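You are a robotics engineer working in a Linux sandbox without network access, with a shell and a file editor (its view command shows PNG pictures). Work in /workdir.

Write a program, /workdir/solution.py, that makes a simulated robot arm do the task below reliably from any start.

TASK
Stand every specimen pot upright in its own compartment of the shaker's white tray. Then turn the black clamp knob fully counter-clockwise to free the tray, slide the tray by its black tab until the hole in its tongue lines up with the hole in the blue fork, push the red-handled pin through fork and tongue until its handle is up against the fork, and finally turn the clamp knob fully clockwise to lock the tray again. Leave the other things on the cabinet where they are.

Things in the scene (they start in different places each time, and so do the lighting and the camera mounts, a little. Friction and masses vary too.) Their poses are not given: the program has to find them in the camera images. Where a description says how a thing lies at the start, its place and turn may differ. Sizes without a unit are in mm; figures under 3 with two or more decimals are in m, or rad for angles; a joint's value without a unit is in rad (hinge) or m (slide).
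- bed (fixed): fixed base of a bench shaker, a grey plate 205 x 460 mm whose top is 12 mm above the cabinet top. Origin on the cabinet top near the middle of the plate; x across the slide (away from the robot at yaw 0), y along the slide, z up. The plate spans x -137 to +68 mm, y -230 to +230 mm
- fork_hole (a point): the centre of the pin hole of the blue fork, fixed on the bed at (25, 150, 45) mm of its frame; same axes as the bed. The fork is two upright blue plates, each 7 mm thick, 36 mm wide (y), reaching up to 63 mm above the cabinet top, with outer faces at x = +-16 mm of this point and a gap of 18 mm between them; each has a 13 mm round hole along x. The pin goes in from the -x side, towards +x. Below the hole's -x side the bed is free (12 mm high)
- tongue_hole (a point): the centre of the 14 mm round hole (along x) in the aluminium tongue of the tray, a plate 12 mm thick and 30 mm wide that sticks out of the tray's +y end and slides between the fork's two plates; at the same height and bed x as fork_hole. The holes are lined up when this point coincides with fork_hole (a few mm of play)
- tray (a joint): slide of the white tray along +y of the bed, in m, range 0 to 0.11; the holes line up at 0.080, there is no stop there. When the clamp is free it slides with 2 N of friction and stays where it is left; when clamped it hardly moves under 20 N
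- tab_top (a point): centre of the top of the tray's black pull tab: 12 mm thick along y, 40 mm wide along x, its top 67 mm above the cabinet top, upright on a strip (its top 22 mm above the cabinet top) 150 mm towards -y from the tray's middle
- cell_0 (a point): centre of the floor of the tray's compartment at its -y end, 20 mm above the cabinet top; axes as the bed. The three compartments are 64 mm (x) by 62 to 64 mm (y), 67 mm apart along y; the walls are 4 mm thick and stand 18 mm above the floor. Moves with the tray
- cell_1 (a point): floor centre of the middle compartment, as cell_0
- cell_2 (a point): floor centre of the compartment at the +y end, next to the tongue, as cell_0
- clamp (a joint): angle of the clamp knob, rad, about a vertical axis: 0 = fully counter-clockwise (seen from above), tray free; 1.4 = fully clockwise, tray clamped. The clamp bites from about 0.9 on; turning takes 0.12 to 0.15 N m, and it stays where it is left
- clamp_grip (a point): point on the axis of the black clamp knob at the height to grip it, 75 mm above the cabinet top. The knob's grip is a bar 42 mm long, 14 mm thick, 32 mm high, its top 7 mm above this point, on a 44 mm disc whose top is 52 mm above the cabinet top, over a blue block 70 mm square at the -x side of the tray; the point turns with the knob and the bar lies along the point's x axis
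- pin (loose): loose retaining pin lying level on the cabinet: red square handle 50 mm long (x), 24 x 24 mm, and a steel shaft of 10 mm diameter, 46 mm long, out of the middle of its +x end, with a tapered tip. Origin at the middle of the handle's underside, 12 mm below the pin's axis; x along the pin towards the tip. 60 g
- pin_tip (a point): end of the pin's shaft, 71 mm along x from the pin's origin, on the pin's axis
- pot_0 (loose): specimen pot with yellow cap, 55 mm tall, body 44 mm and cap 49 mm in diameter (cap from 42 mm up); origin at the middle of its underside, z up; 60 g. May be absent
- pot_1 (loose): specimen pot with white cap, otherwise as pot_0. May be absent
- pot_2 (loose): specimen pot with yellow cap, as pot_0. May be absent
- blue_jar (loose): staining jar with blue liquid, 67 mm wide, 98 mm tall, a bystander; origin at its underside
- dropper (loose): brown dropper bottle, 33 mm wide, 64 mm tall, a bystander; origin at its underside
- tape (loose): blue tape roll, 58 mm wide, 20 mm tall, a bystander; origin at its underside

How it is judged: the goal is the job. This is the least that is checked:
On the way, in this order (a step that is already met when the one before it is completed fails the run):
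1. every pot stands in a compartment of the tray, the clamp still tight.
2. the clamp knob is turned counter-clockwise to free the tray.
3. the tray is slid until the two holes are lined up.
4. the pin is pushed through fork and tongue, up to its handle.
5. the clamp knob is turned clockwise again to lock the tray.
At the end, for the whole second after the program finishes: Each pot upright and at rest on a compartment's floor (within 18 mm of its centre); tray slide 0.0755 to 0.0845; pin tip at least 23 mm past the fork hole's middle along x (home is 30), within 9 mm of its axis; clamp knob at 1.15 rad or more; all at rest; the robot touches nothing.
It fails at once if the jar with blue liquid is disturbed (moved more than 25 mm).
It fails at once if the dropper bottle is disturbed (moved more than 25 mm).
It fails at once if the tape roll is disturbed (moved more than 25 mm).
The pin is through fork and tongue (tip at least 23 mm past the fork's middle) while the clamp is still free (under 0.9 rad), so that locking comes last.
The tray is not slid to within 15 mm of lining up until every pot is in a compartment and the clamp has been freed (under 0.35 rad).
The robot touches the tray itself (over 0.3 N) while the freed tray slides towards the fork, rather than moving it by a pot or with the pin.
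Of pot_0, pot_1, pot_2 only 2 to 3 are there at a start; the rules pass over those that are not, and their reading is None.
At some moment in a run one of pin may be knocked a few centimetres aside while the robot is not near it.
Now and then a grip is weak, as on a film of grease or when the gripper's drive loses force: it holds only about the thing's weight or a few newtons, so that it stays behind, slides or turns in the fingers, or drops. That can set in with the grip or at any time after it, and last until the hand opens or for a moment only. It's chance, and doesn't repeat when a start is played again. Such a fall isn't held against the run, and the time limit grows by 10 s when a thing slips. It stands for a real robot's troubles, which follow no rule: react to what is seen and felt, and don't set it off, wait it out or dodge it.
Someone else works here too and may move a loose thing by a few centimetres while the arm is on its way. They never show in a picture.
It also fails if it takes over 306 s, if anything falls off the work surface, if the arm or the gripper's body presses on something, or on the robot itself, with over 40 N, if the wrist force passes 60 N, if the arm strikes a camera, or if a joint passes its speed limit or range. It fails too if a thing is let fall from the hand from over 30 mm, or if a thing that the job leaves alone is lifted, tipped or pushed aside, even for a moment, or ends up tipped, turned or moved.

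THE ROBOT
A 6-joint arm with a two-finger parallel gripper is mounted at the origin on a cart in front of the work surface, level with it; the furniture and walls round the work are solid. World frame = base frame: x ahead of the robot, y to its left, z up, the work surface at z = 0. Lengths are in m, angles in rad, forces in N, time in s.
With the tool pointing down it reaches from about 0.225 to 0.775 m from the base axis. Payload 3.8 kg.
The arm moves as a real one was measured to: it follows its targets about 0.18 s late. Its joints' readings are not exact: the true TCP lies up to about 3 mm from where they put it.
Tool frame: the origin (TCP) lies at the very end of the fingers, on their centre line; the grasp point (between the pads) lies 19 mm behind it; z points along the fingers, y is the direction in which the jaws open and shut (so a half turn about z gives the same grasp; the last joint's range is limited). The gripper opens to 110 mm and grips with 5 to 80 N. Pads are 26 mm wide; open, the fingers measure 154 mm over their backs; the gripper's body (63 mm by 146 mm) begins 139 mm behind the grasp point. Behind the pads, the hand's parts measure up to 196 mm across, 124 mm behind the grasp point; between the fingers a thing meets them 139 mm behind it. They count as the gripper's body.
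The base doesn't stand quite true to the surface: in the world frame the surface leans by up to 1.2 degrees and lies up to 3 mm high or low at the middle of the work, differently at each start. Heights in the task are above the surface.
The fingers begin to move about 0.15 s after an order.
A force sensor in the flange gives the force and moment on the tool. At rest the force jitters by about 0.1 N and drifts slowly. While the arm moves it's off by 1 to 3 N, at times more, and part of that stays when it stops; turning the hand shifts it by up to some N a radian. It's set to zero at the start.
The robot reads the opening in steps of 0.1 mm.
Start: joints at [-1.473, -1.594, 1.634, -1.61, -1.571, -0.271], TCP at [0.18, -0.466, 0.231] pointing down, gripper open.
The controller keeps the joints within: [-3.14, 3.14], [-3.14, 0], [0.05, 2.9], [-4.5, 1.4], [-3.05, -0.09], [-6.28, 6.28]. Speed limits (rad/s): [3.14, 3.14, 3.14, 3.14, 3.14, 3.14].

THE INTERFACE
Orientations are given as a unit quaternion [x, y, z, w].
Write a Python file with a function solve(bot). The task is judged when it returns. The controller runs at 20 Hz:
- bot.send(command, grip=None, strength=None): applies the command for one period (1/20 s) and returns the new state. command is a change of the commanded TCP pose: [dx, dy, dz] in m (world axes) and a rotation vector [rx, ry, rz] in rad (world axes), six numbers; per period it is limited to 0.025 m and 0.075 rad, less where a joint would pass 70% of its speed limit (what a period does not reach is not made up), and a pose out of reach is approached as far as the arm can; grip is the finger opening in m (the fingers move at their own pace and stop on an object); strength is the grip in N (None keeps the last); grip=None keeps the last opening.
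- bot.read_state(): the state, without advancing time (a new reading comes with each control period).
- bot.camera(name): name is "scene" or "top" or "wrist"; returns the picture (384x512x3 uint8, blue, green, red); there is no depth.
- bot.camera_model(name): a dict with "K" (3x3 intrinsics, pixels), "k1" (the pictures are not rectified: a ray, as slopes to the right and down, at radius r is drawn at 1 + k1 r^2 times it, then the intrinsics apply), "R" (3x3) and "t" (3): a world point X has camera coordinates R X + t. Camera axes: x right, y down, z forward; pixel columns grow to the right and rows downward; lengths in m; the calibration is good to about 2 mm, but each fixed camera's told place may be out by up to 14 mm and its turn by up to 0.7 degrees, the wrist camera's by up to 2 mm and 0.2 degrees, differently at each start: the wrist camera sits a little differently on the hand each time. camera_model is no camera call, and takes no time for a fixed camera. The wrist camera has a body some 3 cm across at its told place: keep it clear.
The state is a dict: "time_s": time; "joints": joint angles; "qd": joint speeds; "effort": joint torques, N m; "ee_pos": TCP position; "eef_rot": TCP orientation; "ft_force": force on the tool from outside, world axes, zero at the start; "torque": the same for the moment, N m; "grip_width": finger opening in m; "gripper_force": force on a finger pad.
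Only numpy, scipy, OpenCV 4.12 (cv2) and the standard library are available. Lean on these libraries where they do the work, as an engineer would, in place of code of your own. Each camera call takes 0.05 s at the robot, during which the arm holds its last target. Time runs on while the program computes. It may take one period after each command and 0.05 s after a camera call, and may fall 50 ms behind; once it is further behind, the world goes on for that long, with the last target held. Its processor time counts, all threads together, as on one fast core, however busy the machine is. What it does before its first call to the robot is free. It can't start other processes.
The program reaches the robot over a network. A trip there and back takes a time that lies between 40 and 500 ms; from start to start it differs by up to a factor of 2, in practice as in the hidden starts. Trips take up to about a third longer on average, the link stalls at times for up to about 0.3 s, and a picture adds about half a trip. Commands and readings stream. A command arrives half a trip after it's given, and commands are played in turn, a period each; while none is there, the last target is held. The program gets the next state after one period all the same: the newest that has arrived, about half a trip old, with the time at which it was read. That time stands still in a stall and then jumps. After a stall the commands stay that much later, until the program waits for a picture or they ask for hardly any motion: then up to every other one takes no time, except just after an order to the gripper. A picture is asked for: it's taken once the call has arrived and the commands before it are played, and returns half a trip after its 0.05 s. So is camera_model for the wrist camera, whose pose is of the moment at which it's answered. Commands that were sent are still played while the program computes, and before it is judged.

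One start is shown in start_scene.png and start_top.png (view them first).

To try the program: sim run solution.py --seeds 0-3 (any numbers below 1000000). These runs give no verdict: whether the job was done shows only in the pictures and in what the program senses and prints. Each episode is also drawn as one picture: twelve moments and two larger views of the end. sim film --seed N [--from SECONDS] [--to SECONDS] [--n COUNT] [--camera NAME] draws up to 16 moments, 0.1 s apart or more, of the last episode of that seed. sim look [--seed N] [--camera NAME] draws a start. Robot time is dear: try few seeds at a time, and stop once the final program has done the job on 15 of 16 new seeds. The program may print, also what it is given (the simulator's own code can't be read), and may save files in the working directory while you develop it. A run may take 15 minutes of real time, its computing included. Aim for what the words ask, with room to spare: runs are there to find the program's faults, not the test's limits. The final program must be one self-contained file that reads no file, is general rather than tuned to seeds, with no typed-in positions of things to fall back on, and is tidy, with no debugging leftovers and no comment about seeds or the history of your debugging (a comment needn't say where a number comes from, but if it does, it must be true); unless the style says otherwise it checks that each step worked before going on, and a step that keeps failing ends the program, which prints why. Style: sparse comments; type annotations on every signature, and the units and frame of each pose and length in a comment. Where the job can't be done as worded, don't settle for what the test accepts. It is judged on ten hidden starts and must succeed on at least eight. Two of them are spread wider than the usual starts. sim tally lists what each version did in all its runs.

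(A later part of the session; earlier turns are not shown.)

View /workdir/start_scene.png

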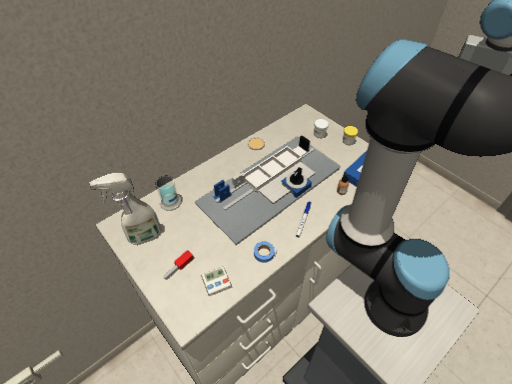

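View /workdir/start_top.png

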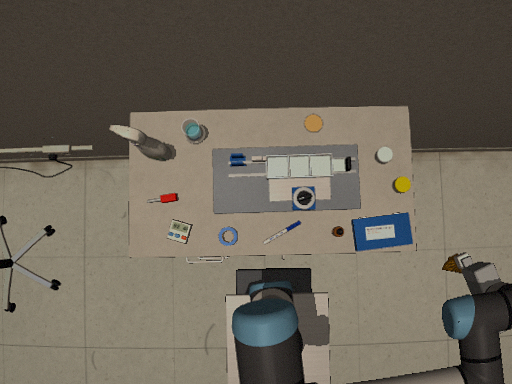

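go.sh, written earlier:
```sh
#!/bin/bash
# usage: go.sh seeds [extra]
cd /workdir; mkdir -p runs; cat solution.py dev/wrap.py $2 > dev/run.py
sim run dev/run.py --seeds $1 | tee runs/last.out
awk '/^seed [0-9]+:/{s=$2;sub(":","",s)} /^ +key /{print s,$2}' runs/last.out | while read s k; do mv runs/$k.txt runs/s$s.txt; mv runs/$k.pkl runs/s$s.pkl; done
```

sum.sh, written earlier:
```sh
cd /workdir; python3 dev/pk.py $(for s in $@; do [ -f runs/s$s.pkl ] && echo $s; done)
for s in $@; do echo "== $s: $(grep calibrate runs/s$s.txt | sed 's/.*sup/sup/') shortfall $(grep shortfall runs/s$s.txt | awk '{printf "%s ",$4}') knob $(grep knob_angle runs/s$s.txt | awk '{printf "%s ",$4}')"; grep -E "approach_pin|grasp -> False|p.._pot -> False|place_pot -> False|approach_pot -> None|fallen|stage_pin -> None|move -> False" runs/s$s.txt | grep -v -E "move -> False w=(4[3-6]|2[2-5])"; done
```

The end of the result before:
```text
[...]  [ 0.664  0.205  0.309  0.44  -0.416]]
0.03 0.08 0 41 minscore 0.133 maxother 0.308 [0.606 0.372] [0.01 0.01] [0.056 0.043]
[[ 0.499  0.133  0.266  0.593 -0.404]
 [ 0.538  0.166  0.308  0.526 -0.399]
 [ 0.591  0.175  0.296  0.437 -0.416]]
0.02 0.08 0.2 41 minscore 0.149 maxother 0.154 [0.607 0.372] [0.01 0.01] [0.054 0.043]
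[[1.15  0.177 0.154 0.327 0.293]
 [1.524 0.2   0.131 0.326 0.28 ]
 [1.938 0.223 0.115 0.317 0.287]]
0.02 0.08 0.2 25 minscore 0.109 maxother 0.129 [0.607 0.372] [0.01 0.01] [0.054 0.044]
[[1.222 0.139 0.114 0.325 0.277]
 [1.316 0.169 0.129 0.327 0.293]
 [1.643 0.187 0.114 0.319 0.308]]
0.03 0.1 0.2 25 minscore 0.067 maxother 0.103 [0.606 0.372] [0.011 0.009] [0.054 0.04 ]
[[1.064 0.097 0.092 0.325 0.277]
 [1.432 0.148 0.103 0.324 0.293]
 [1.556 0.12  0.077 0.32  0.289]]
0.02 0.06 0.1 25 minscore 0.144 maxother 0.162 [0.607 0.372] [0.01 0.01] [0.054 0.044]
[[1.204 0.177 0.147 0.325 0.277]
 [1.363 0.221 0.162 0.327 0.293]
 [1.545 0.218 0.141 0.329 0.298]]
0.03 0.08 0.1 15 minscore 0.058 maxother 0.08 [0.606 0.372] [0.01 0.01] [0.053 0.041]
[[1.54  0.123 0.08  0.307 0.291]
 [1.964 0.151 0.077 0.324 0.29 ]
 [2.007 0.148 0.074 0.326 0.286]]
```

```bash
cd /workdir && cat > dev/b7.py <<'E'
import sys,pickle,glob,time;sys.path.insert(0,'.')
from solution import *
D=pickle.load(open(sys.argv[1],'rb'))
out=lambda x:x-(cv2.medianBlur(np.uint8(np.clip(128+200*x,0,255)),41)-128.)/200
def score(view,z,a):
    points=grid((0,0,0.05),CABINET,3*MM)
    blue,green,red=np.moveaxis(np.log(np.nan_to_num(view.sample(points))+12),-1,0)
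    lab=ramp(out(green-red),*a)*ramp(out(green-blue),.01,.06)*ramp(cv2.blur(green,(41,41))-green,0,.2)
    s=cover(lab,np.ones((25,25)))
    if z:
        blue,green,red=np.moveaxis(np.log(np.nan_to_num(view.sample(points+(0,0,z-.05)))+12),-1,0)
        s=np.sqrt(np.maximum(0,s*cv2.dilate(cover(ramp(out(blue-green),.03,.1)*(out(red-green)>0),np.ones((15,15))),np.ones((15,15)))))
    return points,s
for z,a in [(0,(.03,.12)),(0,(.05,.15)),(0,(.06,.2)),(.13,(.03,.12)),(.15,(.03,.12)),(.17,(.03,.12))]:
    R=[];W=[]
    for f,top,side,bed,tray in D:
        p,s=score(side,z,a);w=apply(bed,p);near=np.linalg.norm(w[...,:2]-(.58,.39),axis=-1)<.1
        i=np.unravel_index((s*near).argmax(),s.shape);j=np.unravel_index((s*~near).argmax(),s.shape)
        b=(p[i]-side.eye())*(1,1,0);W.append(apply(bed,p[i]*(1,1,0)+.025*b/np.linalg.norm(b))[:2])
        R.append((s[i]/max(s[j],1e-3),s[i],s[j],*w[j][:2]))
    R=np.array(sorted(R));np.set_printoptions(precision=3,suppress=True);print(z,a,'minscore',R[:,1].min().round(3),'maxother',R[:,2].max().round(3),np.mean(W,0),np.std(W,0),np.ptp(W,axis=0));print(R[:3])
E
python3 dev/b7.py data/starts.pkl
```

```text
0 (0.03, 0.12) minscore 0.12 maxother 0.102 [0.606 0.372] [0.011 0.01 ] [0.056 0.044]
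[[1.529 0.145 0.095 0.326 0.28 ]
 [1.695 0.172 0.102 0.327 0.293]
 [2.896 0.223 0.077 0.316 0.308]]
0 (0.05, 0.15) minscore 0.087 maxother 0.059 [0.604 0.372] [0.011 0.01 ] [0.057 0.045]
[[1.645 0.095 0.058 0.326 0.28 ]
 [2.68  0.157 0.059 0.324 0.293]
 [3.64  0.162 0.044 0.316 0.308]]
0 (0.06, 0.2) minscore 0.056 maxother 0.044 [0.603 0.373] [0.011 0.01 ] [0.059 0.044]
[[2.066 0.066 0.032 0.326 0.28 ]
 [3.809 0.148 0.039 0.517 0.312]
 [4.532 0.15  0.033 0.546 0.295]]
0.13 (0.03, 0.12) minscore 0.125 maxother 0.095 [0.622 0.373] [0.011 0.01 ] [0.056 0.046]
[[1.857 0.176 0.095 0.517 0.312]
 [2.3   0.193 0.084 0.368 0.327]
 [3.076 0.206 0.067 0.398 0.315]]
0.15 (0.03, 0.12) minscore 0.155 maxother 0.081 [0.616 0.372] [0.012 0.01 ] [0.056 0.045]
[[2.735 0.211 0.077 0.51  0.317]
 [2.932 0.238 0.081 0.356 0.327]
 [3.108 0.248 0.08  0.395 0.315]]
0.17 (0.03, 0.12) minscore 0.157 maxother 0.08 [0.606 0.372] [0.011 0.01 ] [0.056 0.044]
[[3.326 0.258 0.078 0.344 0.328]
 [3.356 0.27  0.08  0.386 0.318]
 [3.806 0.216 0.057 0.517 0.312]]
```

```bash
cd /workdir && python3 - <<'E'
import sys;sys.path.insert(0,'dev')
from ed import *
s=open('solution.py').read()
a=s.index('def find_bottle');b=s.index('def find_wall')
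rep(s[a:b],'''def tints(colours: Array) -> tuple[Array, Array, Array]:
    """Against the surroundings, as log ratios: green over red, green over blue, and darkness."""
    blue, green, red = np.moveaxis(np.log(np.nan_to_num(colours) + 12), -1, 0)
    over_red, over_blue = (ratio - (cv2.medianBlur(np.uint8(np.clip(128 + 200 * ratio, 0, 255)), 41) - 128.0) / 200
                           for ratio in (green - red, green - blue))
    return over_red, over_blue, cv2.blur(green, (41, 41)) - green


def find_bottle(view: View) -> Array | None:
    """Middle of the tall spray bottle's foot, from its dark green label with the purple neck above it."""
    points = grid((0, 0, 0), CABINET, 3 * MM)
    over_red, over_blue, darkness = tints(view.sample(points + (0, 0, 0.05)))
    label = cover(ramp(over_red, 0.03, 0.12) * ramp(over_blue, 0.01, 0.06) * ramp(darkness, 0, 0.2),
                  np.ones((25, 25)))
    over_red, over_blue, _ = tints(view.sample(points + (0, 0, 0.17)))
    neck = cv2.dilate(cover(ramp(-over_blue, 0.03, 0.1) * (over_red < 0), np.ones((15, 15))), np.ones((15, 15)))
    found = peaks(points, label * neck, 0.003)
    if not found:
        return None
    behind = (found[0] - view.eye()) * (1, 1, 0)
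    return found[0] + 0.025 * behind / np.linalg.norm(behind)


''')
save()
E
cat > dev/b8.py <<'E'
import sys,pickle,glob,time;sys.path.insert(0,'.')
from solution import *
np.set_printoptions(precision=3,suppress=True)
def find_jar(top):
    points=grid((0,0,0.04),CABINET,3*MM)
    r,b,d=tints(top.sample(points))
    rad=np.linalg.norm(grid((0,0,0),(.02,.02),3*MM),axis=-1)
    s=cover(ramp(r,.1,.25)*ramp(b+.45*r,-.1,0),rad<.018)
    P=peaks(points,s,.05,.06);v=[s[np.unravel_index(np.linalg.norm(points-p,axis=-1).argmin(),s.shape)] for p in P]
    return P[0],v[0],(v+[0])[1]
D=pickle.load(open('data/starts.pkl','rb'))+pickle.load(open('data/starts3.pkl','rb'));W=[];J=[]
for k,(f,top,side,bed,tray) in enumerate(D):
    t=time.time();b=find_bottle(side);t=time.time()-t;W.append(apply(bed,b)[:2])
    jar,s0,s1=find_jar(top);pin,_=match_pin(top,(0,0,0),CABINET)
    j=Job.__new__(Job);j.bottle=b;g=j.pin_grip(pin)
    pts=np.array([[x,sd*(.02+y),-z] for z in np.arange(0,.14,.005) for x in (-.013,0,.013) for sd in(-1,1) for y in (0,np.interp(z,(0,.045,.143),(.004,.022,.043)))])
    q=apply(g,pts);gap=np.hypot(np.maximum(np.linalg.norm((q-jar)[:,:2],axis=1)-.0335,0),np.maximum(q[:,2]-.098,0)).min()
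    J.append((gap,np.linalg.norm((pin[:3,3]-jar)[:2]),np.linalg.norm((pin[:3,3]-b)[:2]),s0,s1,*apply(bed,jar)[:2],k))
W=np.array(W);print(t,'held out',W[65:].mean(0),W[65:].min(0),W[65:].max(0))
J=np.array(sorted(J));print(J[:12]);print(J.min(0),J.max(0));print(J[np.argsort(J[:,3]-J[:,4])[:5]])
E
python3 dev/b8.py
```

```text
0.04473996162414551 held out [0.609 0.372] [0.588 0.353] [0.627 0.391]
[[  0.      0.086   0.171   1.      0.349   0.507   0.384 113.   ]
 [  0.007   0.087   0.13    1.      0.338   0.663   0.269   1.   ]
 [  0.009   0.096   0.163   1.      0.367   0.525   0.402  98.   ]
 [  0.014   0.094   0.19    1.      0.133   0.498   0.395  55.   ]
 [  0.017   0.103   0.159   1.      0.33    0.601   0.256  90.   ]
 [  0.025   0.102   0.141   1.      0.336   0.524   0.42   34.   ]
 [  0.036   0.097   0.089   1.      0.      0.641   0.287  43.   ]
 [  0.046   0.095   0.172   1.      0.233   0.532   0.359 129.   ]
 [  0.049   0.118   0.116   1.      0.      0.647   0.318  63.   ]
 [  0.052   0.119   0.09    1.      0.37    0.656   0.27   27.   ]
 [  0.057   0.101   0.112   1.      0.328   0.67    0.292 130.   ]
 [  0.058   0.121   0.131   1.      0.28    0.639   0.29  141.   ]]
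[0.    0.086 0.059 0.844 0.    0.49  0.233 0.   ] [  0.278   0.327   0.275   1.      0.778   0.695   0.42  144.   ]
[[  0.14    0.207   0.112   0.844   0.728   0.68    0.298   7.   ]
 [  0.226   0.286   0.222   0.999   0.778   0.665   0.311 143.   ]
 [  0.092   0.143   0.219   0.993   0.749   0.525   0.388  12.   ]
 [  0.146   0.217   0.137   1.      0.604   0.667   0.308  49.   ]
 [  0.116   0.173   0.083   1.      0.603   0.654   0.306 123.   ]]
```

```bash
cd /workdir && python3 - <<'E'
import sys;sys.path.insert(0,'dev')
from ed import *
rep('''def find_wall(''','''def find_jar(view: View) -> Array | None:
    """Middle of the jar's foot, from its turquoise liquid."""
    points = grid((0, 0, 0), CABINET, 3 * MM)
    over_red, over_blue, _ = tints(view.sample(points + (0, 0, 0.04)))
    liquid = ramp(over_red, 0.1, 0.25) * ramp(over_blue + 0.45 * over_red, -0.1, 0)
    found = peaks(points, cover(liquid, np.ones((13, 13))), 0.4)
    return found[0] if found else None


def find_wall(''')
rep('''        self.bottle: Array | None = None  # middle of the spray bottle's foot
''','''        self.bottle: Array | None = None  # middle of the spray bottle's foot
        self.jar: Array | None = None  # middle of the jar's foot
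''')
rep('''        self.bottle = find_bottle(replace(side, image=side.image * white_balance(side, self.tray)))
''','''        self.bottle, self.jar = find_bottle(side), find_jar(top)
''')
rep('''        side = side.within(arm.frame)
        self.bottle, self.jar = find_bottle(side), find_jar(top)
''','''        self.bottle, self.jar = find_bottle(side.within(arm.frame)), find_jar(top)
''')
rep('''        Near the spray bottle the camera goes on the far side from it, and the hand leans away.
''','''        The hand leans away from the spray bottle and the jar, and turns the camera from the bottle.
''')
rep('''        if self.bottle is not None:
            away = (point - self.bottle) * (1, 1, 0)
            distance = np.linalg.norm(away)
            lean = np.cross((0, 0, 1), away / distance) * np.interp(distance, (0.09, 0.15), (0.38, 0))
            if distance < 0.18 and np.cos(yaw - np.arctan2(away[1], away[0])) > 0.3:
                yaw += np.pi
        grip = pose_of(point, lean) @ hand_pose((0, 0, 0), yaw)
''','''        for thing, span in ((self.bottle, (0.09, 0.15)), (self.jar, (0.07, 0.12))):
            if thing is not None:
                away = (point - thing) * (1, 1, 0)
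                distance = np.linalg.norm(away)
                lean += np.cross((0, 0, 1), away / distance) * np.interp(distance, span, (1, 0))
                if thing is self.bottle and distance < 0.18 and np.cos(yaw - np.arctan2(away[1], away[0])) > 0.3:
                    yaw += np.pi
        grip = pose_of(point, MOST_LEAN * lean / max(np.linalg.norm(lean), 1)) @ hand_pose((0, 0, 0), yaw)
''')
rep('''LOWEST_YAW = np''','''MOST_LEAN = 0.38  # of the hand at the pin, from upright
LOWEST_YAW = np''')
rep('''            grip = self.pin_grip(pin)
            if not low or''','''            grip = self.pin_grip(pin)
            arm.open(0.06, wait=False)
            if not low or''')
save()
E
cat > dev/b8.py <<'E'
import sys,pickle,glob,time;sys.path.insert(0,'.')
from solution import *
np.set_printoptions(precision=3,suppress=True,linewidth=150)
D=pickle.load(open('data/starts.pkl','rb'))+pickle.load(open('data/starts3.pkl','rb'));W=[];J=[]
for k,(f,top,side,bed,tray) in enumerate(D):
    t,s=pickle.load(open(f,'rb'));side=replace(side,image=make_view(s['im'],s['m'],np.eye(4)).image);top0=replace(top,image=make_view(t['im'],t['m'],np.eye(4)).image)
    b=find_bottle(side);W.append(apply(bed,b)[:2])
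    jar=find_jar(top0);pin,_=match_pin(top,(0,0,0),CABINET)
    j=Job.__new__(Job);j.bottle=b;j.jar=jar;g=j.pin_grip(pin)
    pts=np.array([[x,sd*(.02+y),-z] for z in np.arange(0,.14,.005) for x in (-.013,0,.013) for sd in(-1,1) for y in (0,np.interp(z,(0,.045,.143),(.004,.022,.043)))])
    q=apply(g,pts);gap=np.hypot(np.maximum(np.linalg.norm((q-jar)[:,:2],axis=1)-.0335,0),np.maximum(q[:,2]-.098,0)).min()
    J.append((gap,np.linalg.norm((pin[:3,3]-jar)[:2]),np.linalg.norm((pin[:3,3]-b)[:2]),np.arccos(-g[2,2]),*apply(bed,jar)[:2],float(f.split('/t')[1][:-4])*1e3))
W=np.array(W);print(W.mean(0),W.min(0),W.max(0))
J=np.array(sorted(J));print(J[:8]);print(J.min(0),J.max(0));print(J[J[:,2].argsort()[:6]])
E
python3 dev/b8.py; cat > dev/p4.py <<'E'
def solve(bot): print('K%.6f'%bot.camera_model('top')['t'][0])
E
sim run dev/p4.py --seeds 300-339,400-479 | awk '/^seed [0-9]+:/{s=$2} /^ +K/{printf "%s%s ",s,$1}' > data/keys.txt; cat data/keys.txt
```

```text
[0.608 0.372] [0.583 0.349] [0.637 0.392]
[[ 0.024  0.089  0.171  0.229  0.51   0.384 50.219]
 [ 0.027  0.089  0.13   0.312  0.666  0.269 13.089]
 [ 0.028  0.098  0.163  0.167  0.528  0.402 41.189]
 [ 0.031  0.106  0.159  0.104  0.604  0.256 33.813]
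 [ 0.031  0.097  0.19   0.181  0.501  0.395 53.371]
 [ 0.036  0.104  0.141  0.16   0.527  0.42  53.292]
 [ 0.039  0.097  0.089  0.38   0.642  0.29  16.763]
 [ 0.05   0.097  0.172  0.16   0.536  0.361 61.473]]
[0.024 0.089 0.059 0.    0.494 0.233 1.068] [ 0.277  0.326  0.275  0.38   0.696  0.421 87.109]
[[ 0.083  0.145  0.059  0.38   0.675  0.305 35.268]
 [ 0.081  0.138  0.074  0.38   0.51   0.387 28.41 ]
 [ 0.085  0.131  0.075  0.38   0.67   0.33  51.362]
 [ 0.085  0.145  0.082  0.38   0.651  0.309 20.564]
 [ 0.115  0.169  0.082  0.38   0.675  0.286 35.987]
 [ 0.119  0.176  0.083  0.38   0.657  0.306 57.007]]
300:K0.055864 301:K0.053448 302:K0.023225 303:K0.048693 304:K0.041202 305:K0.034204 306:K0.020564 307:K0.050271 308:K0.027359 309:K0.042121 310:K0.048982 311:K0.040178 312:K0.042914 313:K0.053292 314:K0.046551 315:K0.036294 316:K0.046043 317:K0.018909 318:K0.021206 319:K0.049809 320:K0.049275 321:K0.045035 322:K0.034449 323:K0.023120 324:K0.067038 325:K0.044657 326:K0.078299 327:K0.013089 328:K0.036030 329:K0.045167 330:K0.033154 331:K0.021650 332:K0.035461 333:K0.043750 334:K0.052207 335:K0.025762 336:K0.046790 337:K0.061950 338:K0.001068 339:K0.051823 400:K0.062924 401:K0.019985 402:K0.034710 403:K0.022991 404:K0.065127 405:K0.031321 406:K0.031349 407:K0.035268 408:K0.042890 409:K0.047927 410:K0.077987 411:K0.071663 412:K0.069463 413:K0.087109 414:K0.049403 415:K0.013870 416:K0.054120 417:K0.051362 418:K0.043228 419:K0.035987 420:K0.048262 421:K0.033702 422:K0.031176 423:K0.035235 424:K0.030930 425:K0.042610 426:K0.059743 427:K0.059152 428:K0.033813 429:K0.074361 430:K0.027823 431:K0.024786 432:K0.062966 433:K0.031670 434:K0.050219 435:K0.057007 436:K0.035043 437:K0.037055 438:K0.052154 439:K0.046630 440:K0.054609 441:K0.052907 442:K0.066712 443:K0.020441 444:K0.041196 445:K0.067903 446:K0.033776 447:K0.022035 448:K0.075543 449:K0.075001 450:K0.007916 451:K0.057508 452:K0.057711 453:K0.048991 454:K0.061473 455:K0.054503 456:K0.050936 457:K0.031966 458:K0.046110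 459:K0.031383 460:K0.065866 461:K0.043243 462:K0.028410 463:K0.025905 464:K0.030096 465:K0.080129 466:K0.056805 467:K0.056368 468:K0.032153 469:K0.041189 470:K0.012209 471:K0.049726 472:K0.067491 473:K0.057848 474:K0.019819 475:K0.038434 476:K0.025260 477:K0.042457 478:K0.006546 479:K0.042660
```

```bash
cd /workdir && dev/go.sh 205,434,407,433,312,317 | grep -v -E "key|printed|drawn"; bash dev/sum.sh 205 434 407 433 312 317; sim tally | tail -3
```

```text
seed 205: ran (187.58 s, 2.98 s of it while the program computed)
  peaks (forces smoothed over 0.04 s; joint_speed as a share of its limit): {'wrist_N': 13.94, 'joint_speed': 0.42}; upsets: ['pot_0 was moved 21 mm at 43.9 s', 'pin knocked at 45.4 s']
    Done: pots loaded, tray slid home, pinned and clamped
seed 434: ran (170.83 s, 2.89 s of it while the program computed)
  peaks (forces smoothed over 0.04 s; joint_speed as a share of its limit): {'wrist_N': 17.96, 'joint_speed': 0.35}; upsets: ['pin knocked at 41.0 s']
    Done: pots loaded, tray slid home, pinned and clamped
seed 407: ran (192.96 s, 2.98 s of it while the program computed)
  peaks (forces smoothed over 0.04 s; joint_speed as a share of its limit): {'wrist_N': 14.86, 'joint_speed': 0.34}; upsets: ['pin knocked at 44.2 s']
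    Done: pots loaded, tray slid home, pinned and clamped
seed 433: ran (172.13 s, 3.0 s of it while the program computed)
  peaks (forces smoothed over 0.04 s; joint_speed as a share of its limit): {'wrist_N': 14.42, 'joint_speed': 0.35}; upsets: ['pin knocked at 45.2 s']
    Done: pots loaded, tray slid home, pinned and clamped
seed 312: ran (145.42 s, 3.0 s of it while the program computed)
  peaks (forces smoothed over 0.04 s; joint_speed as a share of its limit): {'wrist_N': 13.2, 'joint_speed': 0.38}; upsets: ['pin knocked at 10.8 s', 'pot_0 was moved 31 mm at 47.8 s']
    Done: pots loaded, tray slid home, pinned and clamped
seed 317: ran (170.89 s, 2.88 s of it while the program computed)
  peaks (forces smoothed over 0.04 s; joint_speed as a share of its limit): {'wrist_N': 15.55, 'joint_speed': 0.48}; upsets: ['pot_0 was moved 32 mm at 2.8 s']
    Done: pots loaded, tray slid home, pinned and clamped
6 run
205 [(60.0, 13), (168.2, 15)]
434 [(32.4, 20), (77.3, 12), (104.1, 10), (151.8, 16)]
407 [(61.4, 15), (96.8, 14), (127.3, 15), (174.1, 15)]
433 [(32.4, 11), (105.7, 15), (153.4, 14)]
312 [(34.4, 9), (60.0, 16), (78.9, 15), (105.1, 14)]
317 [(39.7, 10), (63.0, 14), (79.9, 16), (98.8, 17), (151.4, 16)]
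== 205: sup 0.93) mount [ 0.3 -0.7 -0.2] shortfall 0.0004  knob 1.2674 -0.0033 0.0024 1.4053 
  19.2 approach_pin -> <[-131.9  385.7    0. ] y-54.6 p-0.0>
  41.3 approach_pin -> <[-84.1 164.1  12. ] y-0.4 p-0.0>
 107.6 approach_pin -> <[-41.  217.2  12. ] y15.4 p-0.0>
 127.6 approach_pin -> <[-84.4 164.7  12. ] y0.4 p-0.0>
 156.6 approach_pin -> <[-84.5 164.6  12. ] y0.5 p-0.0>
 174.4 approach_pin -> <[-15.5 149.4  33. ] y-0.2 p-1.4>
== 434: sup 0.92) mount [2.1 0.6 0.1] shortfall 0.0004  knob 1.2762 0.0034 0.0033 1.3986 
  18.1 approach_pin -> <[-127.3  311.     0. ] y79.4 p-0.0>
  39.0 approach_pin -> <[-83.2 164.8  12. ] y0.5 p-0.0>
  91.2 approach_pin -> <[-73.7 207.3  12. ] y11.9 p-0.0>
 110.8 approach_pin -> <[-84.  164.8  12. ] y0.4 p-0.0>
 140.1 approach_pin -> <[-84.1 164.8  12. ] y0.3 p-0.0>
 157.9 approach_pin -> <[-15.2 149.1  33. ] y0.0 p-1.2>
== 407: sup 0.94) mount [ 1.  -0.3 -0.1] shortfall 0.0001  knob 1.2871 0.0040 0.0001 1.3910 
  18.5 approach_pin -> <[-21.1 335.8   0. ] y64.8 p-0.0>
  41.3 approach_pin -> <[-84.1 165.6  12. ] y1.6 p-0.0>
 114.6 approach_pin -> <[-95.9 120.2  12. ] y-14.1 p-0.0>
 133.7 approach_pin -> <[-84.3 165.   12. ] y0.3 p-0.0>
 162.6 approach_pin -> <[-84.2 165.   12. ] y0.3 p-0.0>
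 180.1 approach_pin -> <[-15.7 149.1  33. ] y0.2 p-0.9>
== 433: sup 0.89) mount [ 0.4 -0.3  0. ] shortfall 0.0004  knob 1.3714 0.0175 0.0183 1.3908 
  18.1 approach_pin -> <[-118.3  267.7    0. ] y-20.4 p-0.0>
  38.8 approach_pin -> <[-84.5 164.8  12. ] y0.2 p-0.0>
  94.5 approach_pin -> <[-137.4  163.    12. ] y-0.3 p-0.0>
 113.4 approach_pin -> <[-84.  164.8  12. ] y0.3 p-0.0>
 142.1 approach_pin -> <[-84.  164.8  12. ] y0.2 p-0.0>
 159.3 approach_pin -> <[-16.3 148.6  33. ] y-0.0 p-0.3>
== 312: sup 0.92) mount [3.2 1.8 0.1] shortfall 0.0003  knob 1.3606 -0.0019 0.0073 1.4016 
  21.2 approach_pin -> <[-60.4 399.4   0. ] y-24.3 p-0.0>
  43.2 approach_pin -> <[-84.8 164.2  12. ] y-0.5 p-0.0>
  88.1 approach_pin -> <[-84.7 164.2  12. ] y-0.5 p-0.0>
 115.9 approach_pin -> <[-84.7 164.2  12. ] y-0.5 p-0.0>
 131.7 approach_pin -> <[-14.9 150.   33. ] y0.7 p-0.8>
== 317: sup 0.92) mount [2.  1.9 0.4] shortfall 0.0004  knob 1.2902 0.0027 -0.0023 1.3890 
  19.4 approach_pin -> <[ -8.6 369.8   0. ] y142.8 p-0.0>
  43.2 approach_pin -> <[-84.7 165.   12. ] y-0.5 p-0.0>
 109.9 approach_pin -> <[-84.7 165.   12. ] y-0.5 p-0.0>
 139.8 approach_pin -> <[-84.7 165.   12. ] y-0.3 p-0.0>
 157.6 approach_pin -> <[-15.7 149.3  33. ] y0.3 p-0.1>
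version 21, dev/p4.py: 120 runs, on seeds 300-339,400-479; peak wrist force 0 N, highest fall 0 mm, largest shift of a thing to be left alone 0 mm
version 22, dev/run.py: 6 runs, on seeds 205,312,317,407,433-434; peak wrist force 18 N, highest fall 1 mm, largest shift of a thing to be left alone 0 mm
The program as it stands hasn't run.
```

```bash
cd /workdir && awk 'length>115{print FILENAME": "FNR": "length}' solution.py; grep -n "white_balance" solution.py; md5sum solution.py; sim run solution.py --seeds 500-507 | grep -v printed
```

```text
483:def white_balance(view: View, tray: float) -> Array:
889:        self.top_camera, arm.gains = top.camera, white_balance(top, self.tray)
a51e90507794848c1094db1e79070edf  solution.py
seed 500: ran (147.98 s, 2.46 s of it while the program computed)
  peaks (forces smoothed over 0.04 s; joint_speed as a share of its limit): {'wrist_N': 14.09, 'joint_speed': 0.44}; upsets: ['pot_1 was moved 22 mm at 44.6 s']
    Done: pots loaded, tray slid home, pinned and clamped
seed 501: ran (181.35 s, 2.4 s of it while the program computed)
  peaks (forces smoothed over 0.04 s; joint_speed as a share of its limit): {'wrist_N': 14.06, 'joint_speed': 0.51}; upsets: ['pin knocked at 42.2 s']
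    Done: pots loaded, tray slid home, pinned and clamped
seed 502: ran (173.58 s, 2.35 s of it while the program computed)
  peaks (forces smoothed over 0.04 s; joint_speed as a share of its limit): {'wrist_N': 14.54, 'joint_speed': 0.49}; upsets: ['pot_0 was moved 20 mm at 9.6 s', 'pin knocked at 48.8 s']
    Done: pots loaded, tray slid home, pinned and clamped
seed 503: ran (145.69 s, 2.39 s of it while the program computed)
  peaks (forces smoothed over 0.04 s; joint_speed as a share of its limit): {'wrist_N': 14.28, 'joint_speed': 0.34}; upsets: ['pin knocked at 7.3 s']
    Done: pots loaded, tray slid home, pinned and clamped
seed 504: ran (189.77 s, 2.52 s of it while the program computed)
  peaks (forces smoothed over 0.04 s; joint_speed as a share of its limit): {'wrist_N': 15.29, 'joint_speed': 0.34}; upsets: ['pin knocked at 43.6 s']
    Done: pots loaded, tray slid home, pinned and clamped
seed 505: ran (172.67 s, 2.24 s of it while the program computed)
  peaks (forces smoothed over 0.04 s; joint_speed as a share of its limit): {'wrist_N': 14.58, 'joint_speed': 0.36}; upsets: ['pin knocked at 44.5 s']
    Done: pots loaded, tray slid home, pinned and clamped
seed 506: ran (142.53 s, 2.48 s of it while the program computed)
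  peaks (forces smoothed over 0.04 s; joint_speed as a share of its limit): {'wrist_N': 16.48, 'joint_speed': 0.34}; upsets: ['pin knocked at 12.2 s', 'pot_0 was moved 34 mm at 41.2 s']
    Done: pots loaded, tray slid home, pinned and clamped
seed 507: ran (194.71 s, 2.01 s of it while the program computed)
  peaks (forces smoothed over 0.04 s; joint_speed as a share of its limit): {'wrist_N': 56.2, 'joint_speed': 0.48}; upsets: ['pin knocked at 41.6 s']
    Done: pots loaded, tray slid home, pinned and clamped
seed 500 drawn, picture: /workdir/pics/film_337_500.png
seed 501 drawn, picture: /workdir/pics/film_337_501.png
seed 502 drawn, picture: /workdir/pics/film_337_502.png
seed 503 drawn, picture: /workdir/pics/film_337_503.png
seed 504 drawn, picture: /workdir/pics/film_337_504.png
seed 505 drawn, picture: /workdir/pics/film_337_505.png
seed 506 drawn, picture: /workdir/pics/film_337_506.png
seed 507 drawn, picture: /workdir/pics/film_337_507.png
8 run
```

```bash
cd /workdir && cp pics/film_337_507.png keep507.png; dev/go.sh 507 | grep -v -E "key|printed|drawn"; bash dev/sum.sh 507; cat runs/s507.txt | cut -c1-170
```

View /workdir/keep507.png

```text
seed 507: ran (185.74 s, 2.93 s of it while the program computed)
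  peaks (forces smoothed over 0.04 s; joint_speed as a share of its limit): {'wrist_N': 14.38, 'joint_speed': 0.48}; upsets: ['pin knocked at 42.2 s']
    Stopped: the holes of tongue and fork do not line up
1 run
507 [(58.3, 12), (77.5, 15), (95.5, 15)]
== 507: sup 0.90) mount [2.4 1.7 0.4] shortfall 0.0028  knob 1.2646 -0.0056 
  18.7 approach_pin -> <[-24.8 315.9   0. ] y111.1 p-0.0>
  40.0 approach_pin -> <[-84.1 167.9  12. ] y0.4 p-0.0>
 109.3 approach_pin -> <[-46.9 211.6  12. ] y13.2 p-0.0>
 128.4 approach_pin -> <[-84.3 165.   12. ] y0.3 p-0.0>
   0.0 match_tray -> -0.0630
  12.0 calibrate -> Fit(<[  5.7 -17.2  -1.4] y-0.3 p0.9> sl -1.4 sup 0.90) mount [2.4 1.7 0.4]
  12.0 find_wall -> 0.7357
  12.0 find_bottle -> [ 48.4 351.7   0. ]
  12.0 search_pin -> <[-26. 312.   0.] y114.0 p-0.0>
  16.9 find_pin -> Fit(<[-24.9 315.2   0. ] y110.6 p-0.0> sl 0.0 sup 0.84)
  18.7 find_pin -> Fit(<[-24.8 315.9   0. ] y111.1 p-0.0> sl 0.0 sup 0.84)
  18.7 approach_pin -> <[-24.8 315.9   0. ] y111.1 p-0.0>
  22.7 grasp -> True w=25.7 at <[-24.1 314.1  11.4] y-68.4 p2.3>
  35.6 move -> False w=24.8 at <[-86.8 165.1  24.6] y-180.0 p0.0>
  35.6 stage_pin -> <[-85. 165.  12.] y0.0 p-0.0>
  38.1 find_pin -> Fit(<[-84.5 167.6  12. ] y0.7 p-0.0> sl 0.0 sup 0.89)
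  40.0 find_pin -> Fit(<[-84.1 167.9  12. ] y0.4 p-0.0> sl 0.0 sup 0.91)
  40.0 approach_pin -> <[-84.1 167.9  12. ] y0.4 p-0.0>
  40.0 find_pots -> [[ -66. -324.    0.], [  10. -304.    0.], [-100. -420.    0.]]
  40.3 jaw_yaw -> 0.8727
  44.2 find_cap -> [  10.8 -309.3    0. ]
  44.2 find_cap -> [ -65.  -328.3    0. ]
  44.2 find_cap -> None
  45.7 find_cap -> [  10.7 -309.3    0. ]
  45.7 approach_pot -> <[  10.7 -309.3   28. ] y50.0 p-0.0>
  50.3 grasp -> True w=45.0 at <[  10.7 -309.3   28. ] y50.0 p0.0>
  51.7 pick_pot -> True
  57.5 move -> False w=45.0 at <[ 0.3  7.6 48. ] y90.0 p0.0>
  59.8 find_cap -> [-0.1  8.1 20. ]
  59.8 place_pot -> True
  59.8 jaw_yaw -> -1.5708
  63.9 find_cap -> [ -65.  -326.5    0. ]
  63.9 find_cap -> [-100.9 -421.4    0. ]
  65.3 find_cap -> [ -64.8 -325.9    0. ]
  65.3 approach_pot -> <[ -64.8 -325.9   28. ] y-90.0 p-0.0>
  69.9 grasp -> True w=45.0 at <[ -64.8 -325.9   28. ] y-90.0 p0.0>
  71.3 pick_pot -> True
  76.8 move -> False w=45.0 at <[  0.3 -59.4  48.7] y-90.0 p-0.0>
  79.0 find_cap -> [ -0.  -60.6  20. ]
  79.0 place_pot -> True
  79.1 jaw_yaw -> -0.5236
  81.6 find_cap -> [-101.5 -422.6    0. ]
  83.0 find_cap -> [-101.4 -422.4    0. ]
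  83.0 approach_pot -> <[-101.4 -422.4   28. ] y-30.0 p-0.0>
  87.6 grasp -> True w=45.3 at <[-101.4 -422.3   28. ] y-30.0 p-0.0>
  89.0 pick_pot -> True
  94.7 move -> False w=45.3 at <[   0.2 -126.6   49. ] y-90.0 p-0.0>
  96.9 find_cap -> [  -0.4 -126.4   20. ]
  96.9 place_pot -> True
 103.0 find_pin -> Fit(<[-46.7 211.7  12. ] y13.0 p-0.0> sl 0.0 sup 1.00)
 109.3 find_pin -> Fit(<[-46.9 211.6  12. ] y13.2 p-0.0> sl 0.0 sup 1.00)
 109.3 approach_pin -> <[-46.9 211.6  12. ] y13.2 p-0.0>
 113.4 grasp -> True w=22.9 at <[-48.9 211.1  17. ] y13.2 p-0.0>
 121.1 stage_pin -> <[-85. 165.  12.] y0.0 p-0.0>
 126.5 find_pin -> Fit(<[-84.6 164.7  12. ] y0.4 p-0.0> sl 0.0 sup 0.91)
 128.4 find_pin -> Fit(<[-84.3 165.   12. ] y0.3 p-0.0> sl 0.0 sup 0.93)
 128.4 approach_pin -> <[-84.3 165.   12. ] y0.3 p-0.0>
 131.7 sight -> [[-99.9 -50.5   0. ], -0.0594]
 131.7 knob_angle -> 1.2646
 134.7 grasp -> True w=12.4 at <[-100.   -50.5   58. ] y107.5 p0.0>
 141.2 sight -> [[-99.9 -50.    0. ], -0.0594]
 141.2 knob_angle -> -0.0056
 141.2 turn_knob -> None
 143.3 match_tray -> -0.0570
 143.3 sight -> [[   0.1 -209.5   44. ], -0.0567]
 146.2 grasp -> True w=11.0 at <[   0.1 -209.1   44. ] y-180.0 p0.0>
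 151.9 match_tray -> 0.0190
 151.9 sight -> [[   0.2 -131.5   44. ], 0.0179]
 153.9 sight -> [[ 24.9 150.2  45. ], 0.0172]
 153.9 tray_shortfall -> 0.0028
 156.0 match_tray -> 0.0190
 156.0 sight -> [[   0.1 -131.6   44. ], 0.0177]
 158.8 grasp -> True w=11.0 at <[   0.1 -132.9   44. ] y-180.0 p0.0>
 161.8 match_tray -> 0.0240
 161.8 sight -> [[   0.1 -126.6   44. ], 0.0227]
 164.7 grasp -> True w=11.0 at <[   0.1 -127.8   44. ] y-180.0 p0.0>
 167.3 match_tray -> 0.0240
 167.3 sight -> [[   0.1 -126.6   44. ], 0.0227]
 170.2 grasp -> True w=11.0 at <[   0.1 -127.8   44. ] y-180.0 p-0.0>
 172.9 match_tray -> 0.0240
 172.9 sight -> [[   0.1 -126.6   44. ], 0.0227]
 175.8 grasp -> True w=11.0 at <[   0.1 -127.8   44. ] y-180.0 p0.0>
 178.6 match_tray -> 0.0240
 178.6 sight -> [[   0.2 -126.6   44. ], 0.0227]
 181.4 grasp -> True w=11.0 at <[   0.2 -127.8   44. ] y-180.0 p-0.0>
 184.1 match_tray -> 0.0240
 184.1 sight -> [[   0.2 -126.6   44. ], 0.0227]
```

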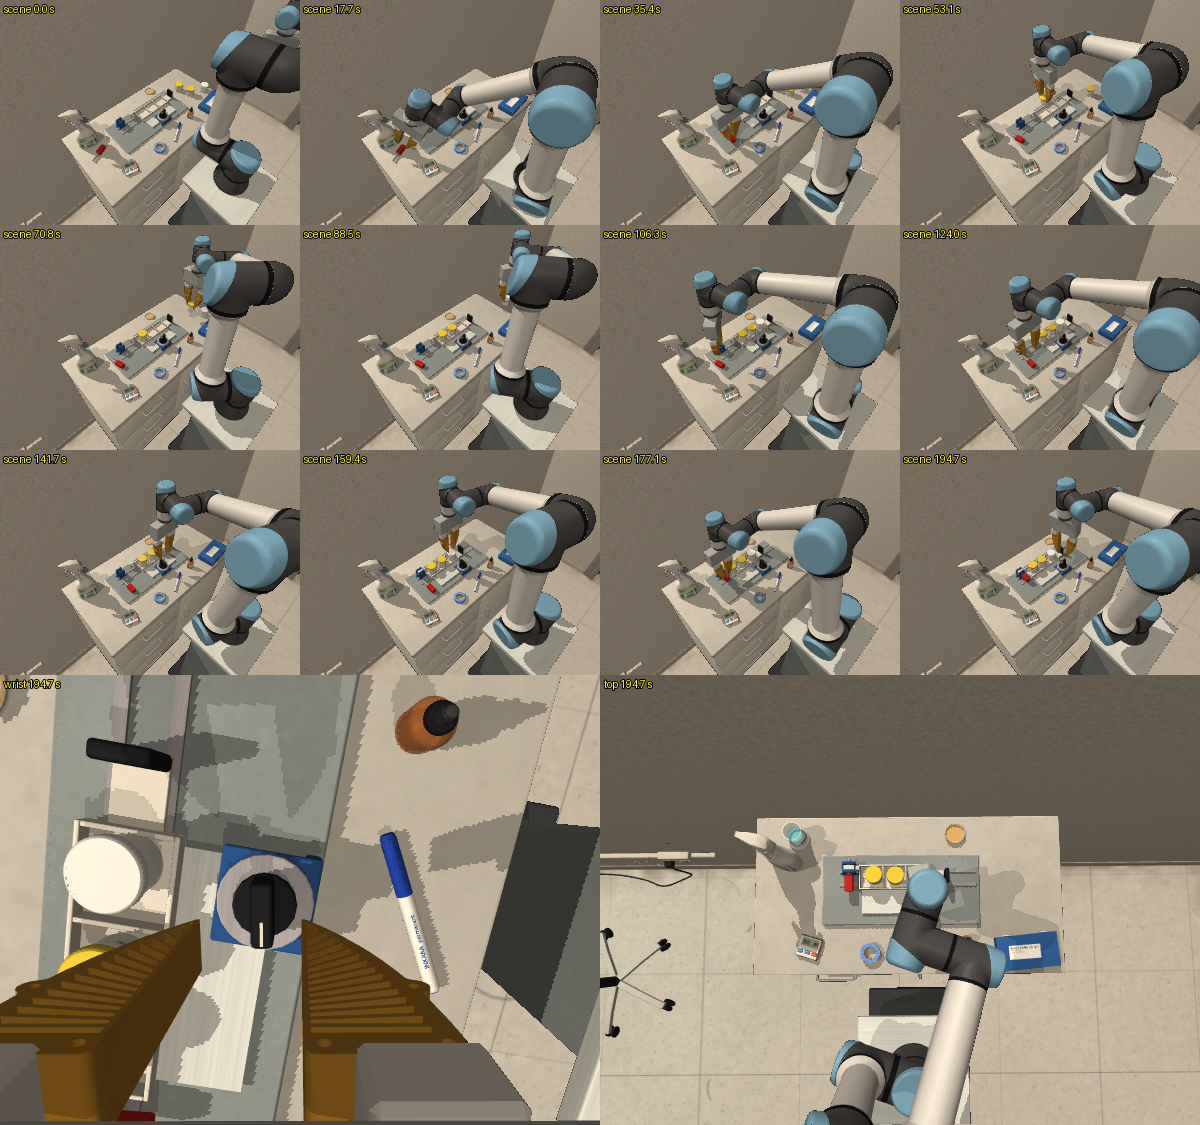

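```bash
cd /workdir && cat dev/tr.py; grep -E "thread_pin|grasp" runs/s434.txt | tail -4; python3 dev/tr.py 434 150 156 3;  grep -E "thread_pin" runs/s312.txt; python3 dev/tr.py 312 126 130 3
```

```text
import sys,pickle,numpy as np
np.set_printoptions(precision=1,suppress=True,linewidth=200,floatmode='fixed')
d=pickle.load(open(f'/workdir/runs/s{sys.argv[1]}.pkl','rb'));t0,t1=map(float,sys.argv[2:4]);k=int(sys.argv[4]) if len(sys.argv)>4 else 2
F=d['views'][-1][3];Fi=np.linalg.inv(F)
from scipy.spatial.transform import Rotation as R
for s in [s for s in d['log'] if t0<=s['time_s']<=t1][::k]:
    M=Fi[:3,:3]@R.from_quat(s['eef_rot']).as_matrix()
    print('%.2f'%s['time_s'],(Fi[:3,:3]@s['ee_pos']+Fi[:3,3])*1e3,'%.1f'%np.degrees(np.arctan2(M[1,0],M[0,0])),'F',Fi[:3,:3]@s['ft_force'],'Tz %.2f'%s['torque'][2],'w %.1f g %.1f'%(s['grip_width']*1e3,s['gripper_force']))
 128.4 grasp -> True w=11.0 at <[   0.4 -209.2   44. ] y-180.0 p-0.0>
 144.2 grasp -> True w=22.8 at <[-86.1 164.8  17. ] y-179.7 p0.0>
 153.3 thread_pin -> <[-16. 150.  33.] y0.0 p-0.0>
 163.5 grasp -> True w=12.4 at <[-99.7 -49.9  58. ] y179.8 p0.0>
150.04 [-28.5 149.2  37.9] -180.0 F [-2.8  1.9 -0.4] Tz 0.13 w 22.8 g 12.0
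150.19 [-27.4 149.2  37.9] -180.0 F [-2.7  1.8 -0.5] Tz 0.14 w 22.8 g 12.0
150.34 [-26.2 149.2  37.9] 180.0 F [-3.0  2.4 -0.2] Tz 0.17 w 22.8 g 12.0
150.49 [-25.0 149.2  37.9] -180.0 F [-2.7  1.8 -0.3] Tz 0.14 w 22.8 g 12.0
150.64 [-23.8 149.2  37.9] 180.0 F [-2.9  2.0 -0.4] Tz 0.15 w 22.8 g 12.0
150.78 [-22.6 149.2  37.9] 180.0 F [-2.8  2.3  0.0] Tz 0.15 w 22.8 g 12.0
150.94 [-21.4 149.2  37.9] -180.0 F [-3.0  1.8 -0.5] Tz 0.13 w 22.8 g 12.0
151.09 [-20.2 149.2  37.9] -180.0 F [-3.1  1.8 -0.4] Tz 0.14 w 22.8 g 12.0
151.24 [-19.0 149.2  37.9] -180.0 F [-2.9  1.7 -0.4] Tz 0.14 w 22.8 g 12.0
151.39 [-17.8 149.2  37.8] -180.0 F [-3.2  1.8 -0.4] Tz 0.14 w 22.8 g 12.0
151.54 [-17.4 149.3  37.5] -180.0 F [-11.2   1.4   1.5] Tz 0.15 w 22.8 g 12.0
151.69 [-17.1 149.3  37.2] -180.0 F [-17.5   1.2   5.1] Tz 0.18 w 22.8 g 12.0
151.84 [-17.2 149.4  37.2] -180.0 F [-16.4   1.1   5.0] Tz 0.18 w 22.8 g 12.0
151.99 [-17.6 149.4  37.3] -180.0 F [-8.5  2.1  1.9] Tz 0.14 w 22.8 g 12.0
152.14 [-17.7 149.4  37.3] -180.0 F [-5.8  2.3  0.5] Tz 0.14 w 22.8 g 12.0
152.29 [-17.7 149.4  37.4] -180.0 F [-4.9  2.4  0.4] Tz 0.16 w 22.8 g 12.0
152.44 [-17.7 149.4  37.4] -180.0 F [-5.2  2.3  0.4] Tz 0.15 w 22.8 g 12.0
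152.59 [-17.7 149.4  37.4] -180.0 F [-5.1  2.5  0.2] Tz 0.13 w 22.8 g 12.0
152.74 [-17.7 149.4  37.3] -180.0 F [-4.8  2.3  0.3] Tz 0.14 w 22.8 g 12.0
152.88 [-17.7 149.4  37.3] -180.0 F [-4.8  2.3  0.3] Tz 0.14 w 22.8 g 12.0
153.04 [-17.7 149.4  37.4] -180.0 F [-5.0  2.5  0.4] Tz 0.13 w 22.8 g 12.0
153.19 [-17.7 149.4  37.3] -180.0 F [-4.9  2.5  0.5] Tz 0.14 w 22.8 g 12.0
153.34 [-17.7 149.4  37.3] -180.0 F [-4.9  2.6  0.5] Tz 0.15 w 22.8 g 12.0
153.49 [-17.7 149.4  37.4] -180.0 F [-5.0  2.3  0.1] Tz 0.12 w 22.8 g 12.0
153.64 [-17.5 149.3  37.5] -180.0 F [-2.9  1.6  0.4] Tz 0.13 w 33.8 g 0.0
153.79 [-17.4 149.3  37.5] -180.0 F [-2.5  1.9  0.4] Tz 0.15 w 39.7 g 0.0
153.94 [-17.4 149.3  37.5] -180.0 F [-2.8  2.0  0.6] Tz 0.12 w 40.0 g 0.0
154.09 [-17.5 149.3  38.3] -180.0 F [-2.5  2.0 -0.2] Tz 0.13 w 57.3 g 0.0
154.24 [-17.6 149.2  46.4] -180.0 F [-2.2  1.5 -1.4] Tz 0.15 w 59.9 g 0.0
154.39 [-17.2 149.3  68.8] -180.0 F [-2.3  0.7 -0.6] Tz 0.13 w 60.0 g 0.0
154.54 [-16.7 149.4  96.6] -180.0 F [-3.1  2.6  0.8] Tz 0.11 w 60.0 g 0.0
154.69 [-16.8 149.4 113.4] -180.0 F [-3.8  1.5  0.4] Tz 0.15 w 60.0 g 0.0
154.84 [-17.1 149.3 118.8] -180.0 F [-3.1  1.8  0.5] Tz 0.13 w 60.0 g 0.0
154.99 [-17.4 149.4 123.4] -180.0 F [-3.0  2.2 -0.3] Tz 0.13 w 60.0 g 0.0
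155.13 [-17.5 149.6 135.1] -180.0 F [-2.7  1.5  0.8] Tz 0.14 w 60.0 g 0.0
155.29 [-17.6 149.8 151.6] -180.0 F [-2.5  1.9  0.6] Tz 0.14 w 60.0 g 0.0
155.44 [-17.8 150.0 160.1] -180.0 F [-2.6  1.2  0.0] Tz 0.11 w 60.0 g 0.0
155.59 [-17.9 150.0 162.4] -180.0 F [-2.9  2.2  0.3] Tz 0.13 w 60.0 g 0.0
155.74 [-18.0 150.0 162.9] -180.0 F [-2.6  1.9 -0.1] Tz 0.12 w 60.0 g 0.0
 127.4 thread_pin -> <[-16. 150.  33.] y0.0 p-0.0>
126.03 [-24.2 150.0  37.8] -180.0 F [-1.9 -3.1 -0.9] Tz 0.07 w 22.9 g 12.0
126.18 [-23.0 150.0  37.8] -180.0 F [-1.7 -3.0 -0.8] Tz 0.06 w 22.9 g 12.0
126.33 [-21.8 150.0  37.8] -180.0 F [-1.9 -2.6 -0.4] Tz 0.07 w 22.9 g 12.0
126.48 [-20.6 150.0  37.8] -180.0 F [-1.7 -2.9 -0.1] Tz 0.07 w 22.9 g 12.0
126.63 [-19.4 150.0  37.8] -180.0 F [-1.3 -2.9 -0.2] Tz 0.05 w 22.9 g 12.0
126.78 [-18.2 150.0  37.8] -180.0 F [-1.6 -2.9 -0.4] Tz 0.07 w 22.9 g 12.0
126.93 [-17.1 150.0  37.8] -180.0 F [-2.8 -3.2 -0.3] Tz 0.05 w 22.9 g 12.0
127.08 [-16.0 150.0  37.7] -180.0 F [-2.6 -2.8  0.3] Tz 0.05 w 22.9 g 12.0
127.23 [-14.9 150.0  37.8] -180.0 F [-2.3 -3.1  0.3] Tz 0.03 w 22.9 g 12.0
127.38 [-14.6 150.1  37.8] -180.0 F [-2.5 -3.1  0.3] Tz 0.07 w 22.9 g 12.0
127.53 [-14.5 150.1  37.8] -180.0 F [-2.8 -3.3  0.3] Tz 0.05 w 22.9 g 12.0
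127.68 [-14.3 150.0  37.8] -180.0 F [-1.4 -3.0  0.2] Tz 0.07 w 36.4 g 0.0
127.83 [-14.3 150.0  37.9] -180.0 F [-1.6 -3.1  0.1] Tz 0.08 w 39.9 g 0.0
127.98 [-14.3 150.0  38.0] -180.0 F [-1.7 -3.1  0.0] Tz 0.08 w 46.8 g 0.0
128.13 [-14.5 150.1  41.1] -180.0 F [-1.3 -2.8 -0.4] Tz 0.06 w 59.5 g 0.0
128.28 [-14.5 150.0  56.1] -180.0 F [-2.3 -3.4 -1.0] Tz 0.06 w 60.0 g 0.0
128.43 [-13.9 150.0  83.4] 180.0 F [-1.5 -3.5  1.0] Tz 0.05 w 60.0 g 0.0
128.58 [-13.8 149.9 106.9] -180.0 F [-1.7 -2.2  1.9] Tz 0.04 w 60.0 g 0.0
128.73 [-14.0 150.0 117.0] -180.0 F [-1.6 -2.7  0.8] Tz 0.07 w 60.0 g 0.0
128.88 [-14.4 150.0 120.5] -180.0 F [-1.4 -3.0 -0.6] Tz 0.06 w 60.0 g 0.0
129.03 [-15.2 150.0 128.6] -180.0 F [-0.9 -3.3 -0.8] Tz 0.07 w 60.0 g 0.0
129.18 [-16.3 150.0 144.2] -180.0 F [-1.7 -2.7 -0.2] Tz 0.06 w 60.0 g 0.0
129.33 [-17.2 150.0 157.0] -180.0 F [-1.9 -3.7  1.0] Tz 0.07 w 60.0 g 0.0
129.48 [-17.8 150.0 161.7] -180.0 F [-1.2 -3.2  0.5] Tz 0.06 w 60.0 g 0.0
129.63 [-18.0 150.0 162.7] -180.0 F [-1.1 -3.5  0.3] Tz 0.04 w 60.0 g 0.0
129.93 [-18.0 150.0 163.0] -180.0 F [-1.0 -3.5  0.2] Tz 0.04 w 60.0 g 0.0
```

```bash
cd /workdir && python3 - <<'E'
import sys;sys.path.insert(0,'dev')
from ed import *
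s=open('solution.py').read()
a=s.index('    def find_tab');b=s.index('    # Pin\n')
rep(s[a:b],'''    def find_tab(self) -> Array:
        """Look down at the tab, which updates the tray's place; the TCP pose to grip it."""
        point = np.array([0, self.tray + TAB_Y, TAB_HOLD])
        yaw = np.pi if self.wall_gap(hand_pose(point, np.pi)) > 0.015 else 0.0
        self.arm.travel(hand_pose((*point[:2], TRAVEL_HEIGHT), yaw))
        view = self.arm.look()
        self.tray = match_tray(view)
        tab, tray = self.sight(view, np.array([0, self.tray + TAB_Y, TAB_HOLD]))
        tab[1] += tray - self.tray
        self.tray = tab[1] - TAB_Y
        return hand_pose(tab, yaw)

    def slide_tray(self) -> None:
        arm = self.arm
        arm.open(0.036, wait=False)
        grip, aim = self.find_tab(), TRAY_HOME
        for _ in range(TRIES):
            arm.move(shifted(grip, dz=0.035))
            if arm.move(grip, speed=0.06, limit=8) and arm.take(0.012, 0.036):
                give = np.copysign(0.6 * MM, aim - self.tray)  # of the pads, under the tray's friction
                arm.move(shifted(grip, dy=aim - self.tray + give), speed=0.04, limit=15)
                self.tray += arm.pose[1, 3] - grip[1, 3]
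            arm.open(0.036)
            grip = self.find_tab()
            if abs(aim - self.tray) < 0.006:
                shortfall = self.tray_shortfall()
                if abs(shortfall) < 1.2 * MM:
                    return
                grip = self.find_tab()
                aim = self.tray + shortfall
        raise Failure("the holes of tongue and fork do not line up")

''')
save()
E
dev/go.sh 507 | grep -v -E "key|printed|drawn"; bash dev/sum.sh 507; tail -32 runs/s507.txt | cut -c1-170
```

```text
seed 507: ran (189.17 s, 2.75 s of it while the program computed)
  peaks (forces smoothed over 0.04 s; joint_speed as a share of its limit): {'wrist_N': 14.31, 'joint_speed': 0.48}; upsets: ['pin knocked at 42.0 s']
    Done: pots loaded, tray slid home, pinned and clamped
1 run
507 [(35.1, 9), (58.2, 13), (76.4, 15), (95.3, 15), (170.1, 15)]
== 507: sup 0.90) mount [2.4 1.7 0.4] shortfall 0.0004  knob 1.2657 -0.0066 -0.0101 1.4024 
  18.7 approach_pin -> <[-24.9 315.9   0. ] y111.3 p-0.0>
  39.9 approach_pin -> <[-84.2 167.6  12. ] y0.0 p-0.0>
 109.2 approach_pin -> <[-47.1 211.3  12. ] y13.0 p-0.0>
 128.2 approach_pin -> <[-84.3 165.   12. ] y0.1 p-0.0>
 157.5 approach_pin -> <[-84.3 165.   12. ] y0.1 p-0.0>
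 161.8 grasp -> False w=23.6 at <[-86.3 165.   17. ] y-179.9 p0.0>
 176.2 approach_pin -> <[-15.1 149.8  33. ] y-0.1 p-1.2>
 128.2 find_pin -> Fit(<[-84.3 165.   12. ] y0.1 p-0.0> sl 0.0 sup 0.93)
 128.2 approach_pin -> <[-84.3 165.   12. ] y0.1 p-0.0>
 131.4 sight -> [[-99.9 -50.5   0. ], -0.0594]
 131.4 knob_angle -> 1.2657
 134.3 grasp -> True w=12.4 at <[-100.   -50.5   58. ] y107.5 p0.0>
 140.9 sight -> [[-99.9 -50.    0. ], -0.0594]
 140.9 knob_angle -> -0.0066
 140.9 turn_knob -> None
 143.0 match_tray -> -0.0570
 143.0 sight -> [[   0.2 -209.5   44. ], -0.0567]
 145.9 grasp -> True w=11.0 at <[   0.2 -209.1   44. ] y-180.0 p0.0>
 151.6 match_tray -> 0.0210
 151.6 sight -> [[   0.1 -129.4   44. ], 0.0201]
 153.6 sight -> [[ 24.9 150.2  45. ], 0.0196]
 153.6 tray_shortfall -> 0.0004
 155.7 find_pin -> Fit(<[-84.6 164.7  12. ] y0.4 p-0.0> sl 0.0 sup 0.91)
 157.5 find_pin -> Fit(<[-84.3 165.   12. ] y0.1 p-0.0> sl 0.0 sup 0.93)
 157.5 approach_pin -> <[-84.3 165.   12. ] y0.1 p-0.0>
 161.8 grasp -> False w=23.6 at <[-86.3 165.   17. ] y-179.9 p0.0>
 162.7 grasp -> True w=22.9 at <[-86.3 165.   17. ] y-179.9 p0.0>
 164.3 sight -> [[ 25.3 150.1  45. ], 0.0196]
 171.7 move -> False w=22.9 at <[-17.6 149.8  37.3] y-180.0 p-0.2>
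 171.7 thread_pin -> <[-16. 150.  33.] y0.0 p-0.0>
 174.3 find_pin -> Fit(<[-15.8 149.4  33. ] y-0.0 p-0.9> sl 0.0 sup 1.00)
 176.2 find_pin -> Fit(<[-15.1 149.8  33. ] y-0.1 p-1.2> sl 0.0 sup 1.00)
 176.2 approach_pin -> <[-15.1 149.8  33. ] y-0.1 p-1.2>
 178.8 sight -> [[-99.9 -50.    0. ], 0.0194]
 178.8 knob_angle -> -0.0101
 181.8 grasp -> True w=12.4 at <[-99.9 -49.9  58. ] y-179.4 p0.0>
 187.5 sight -> [[-99.9 -50.4   0. ], 0.0195]
 187.5 knob_angle -> 1.4024
 187.5 turn_knob -> None
```

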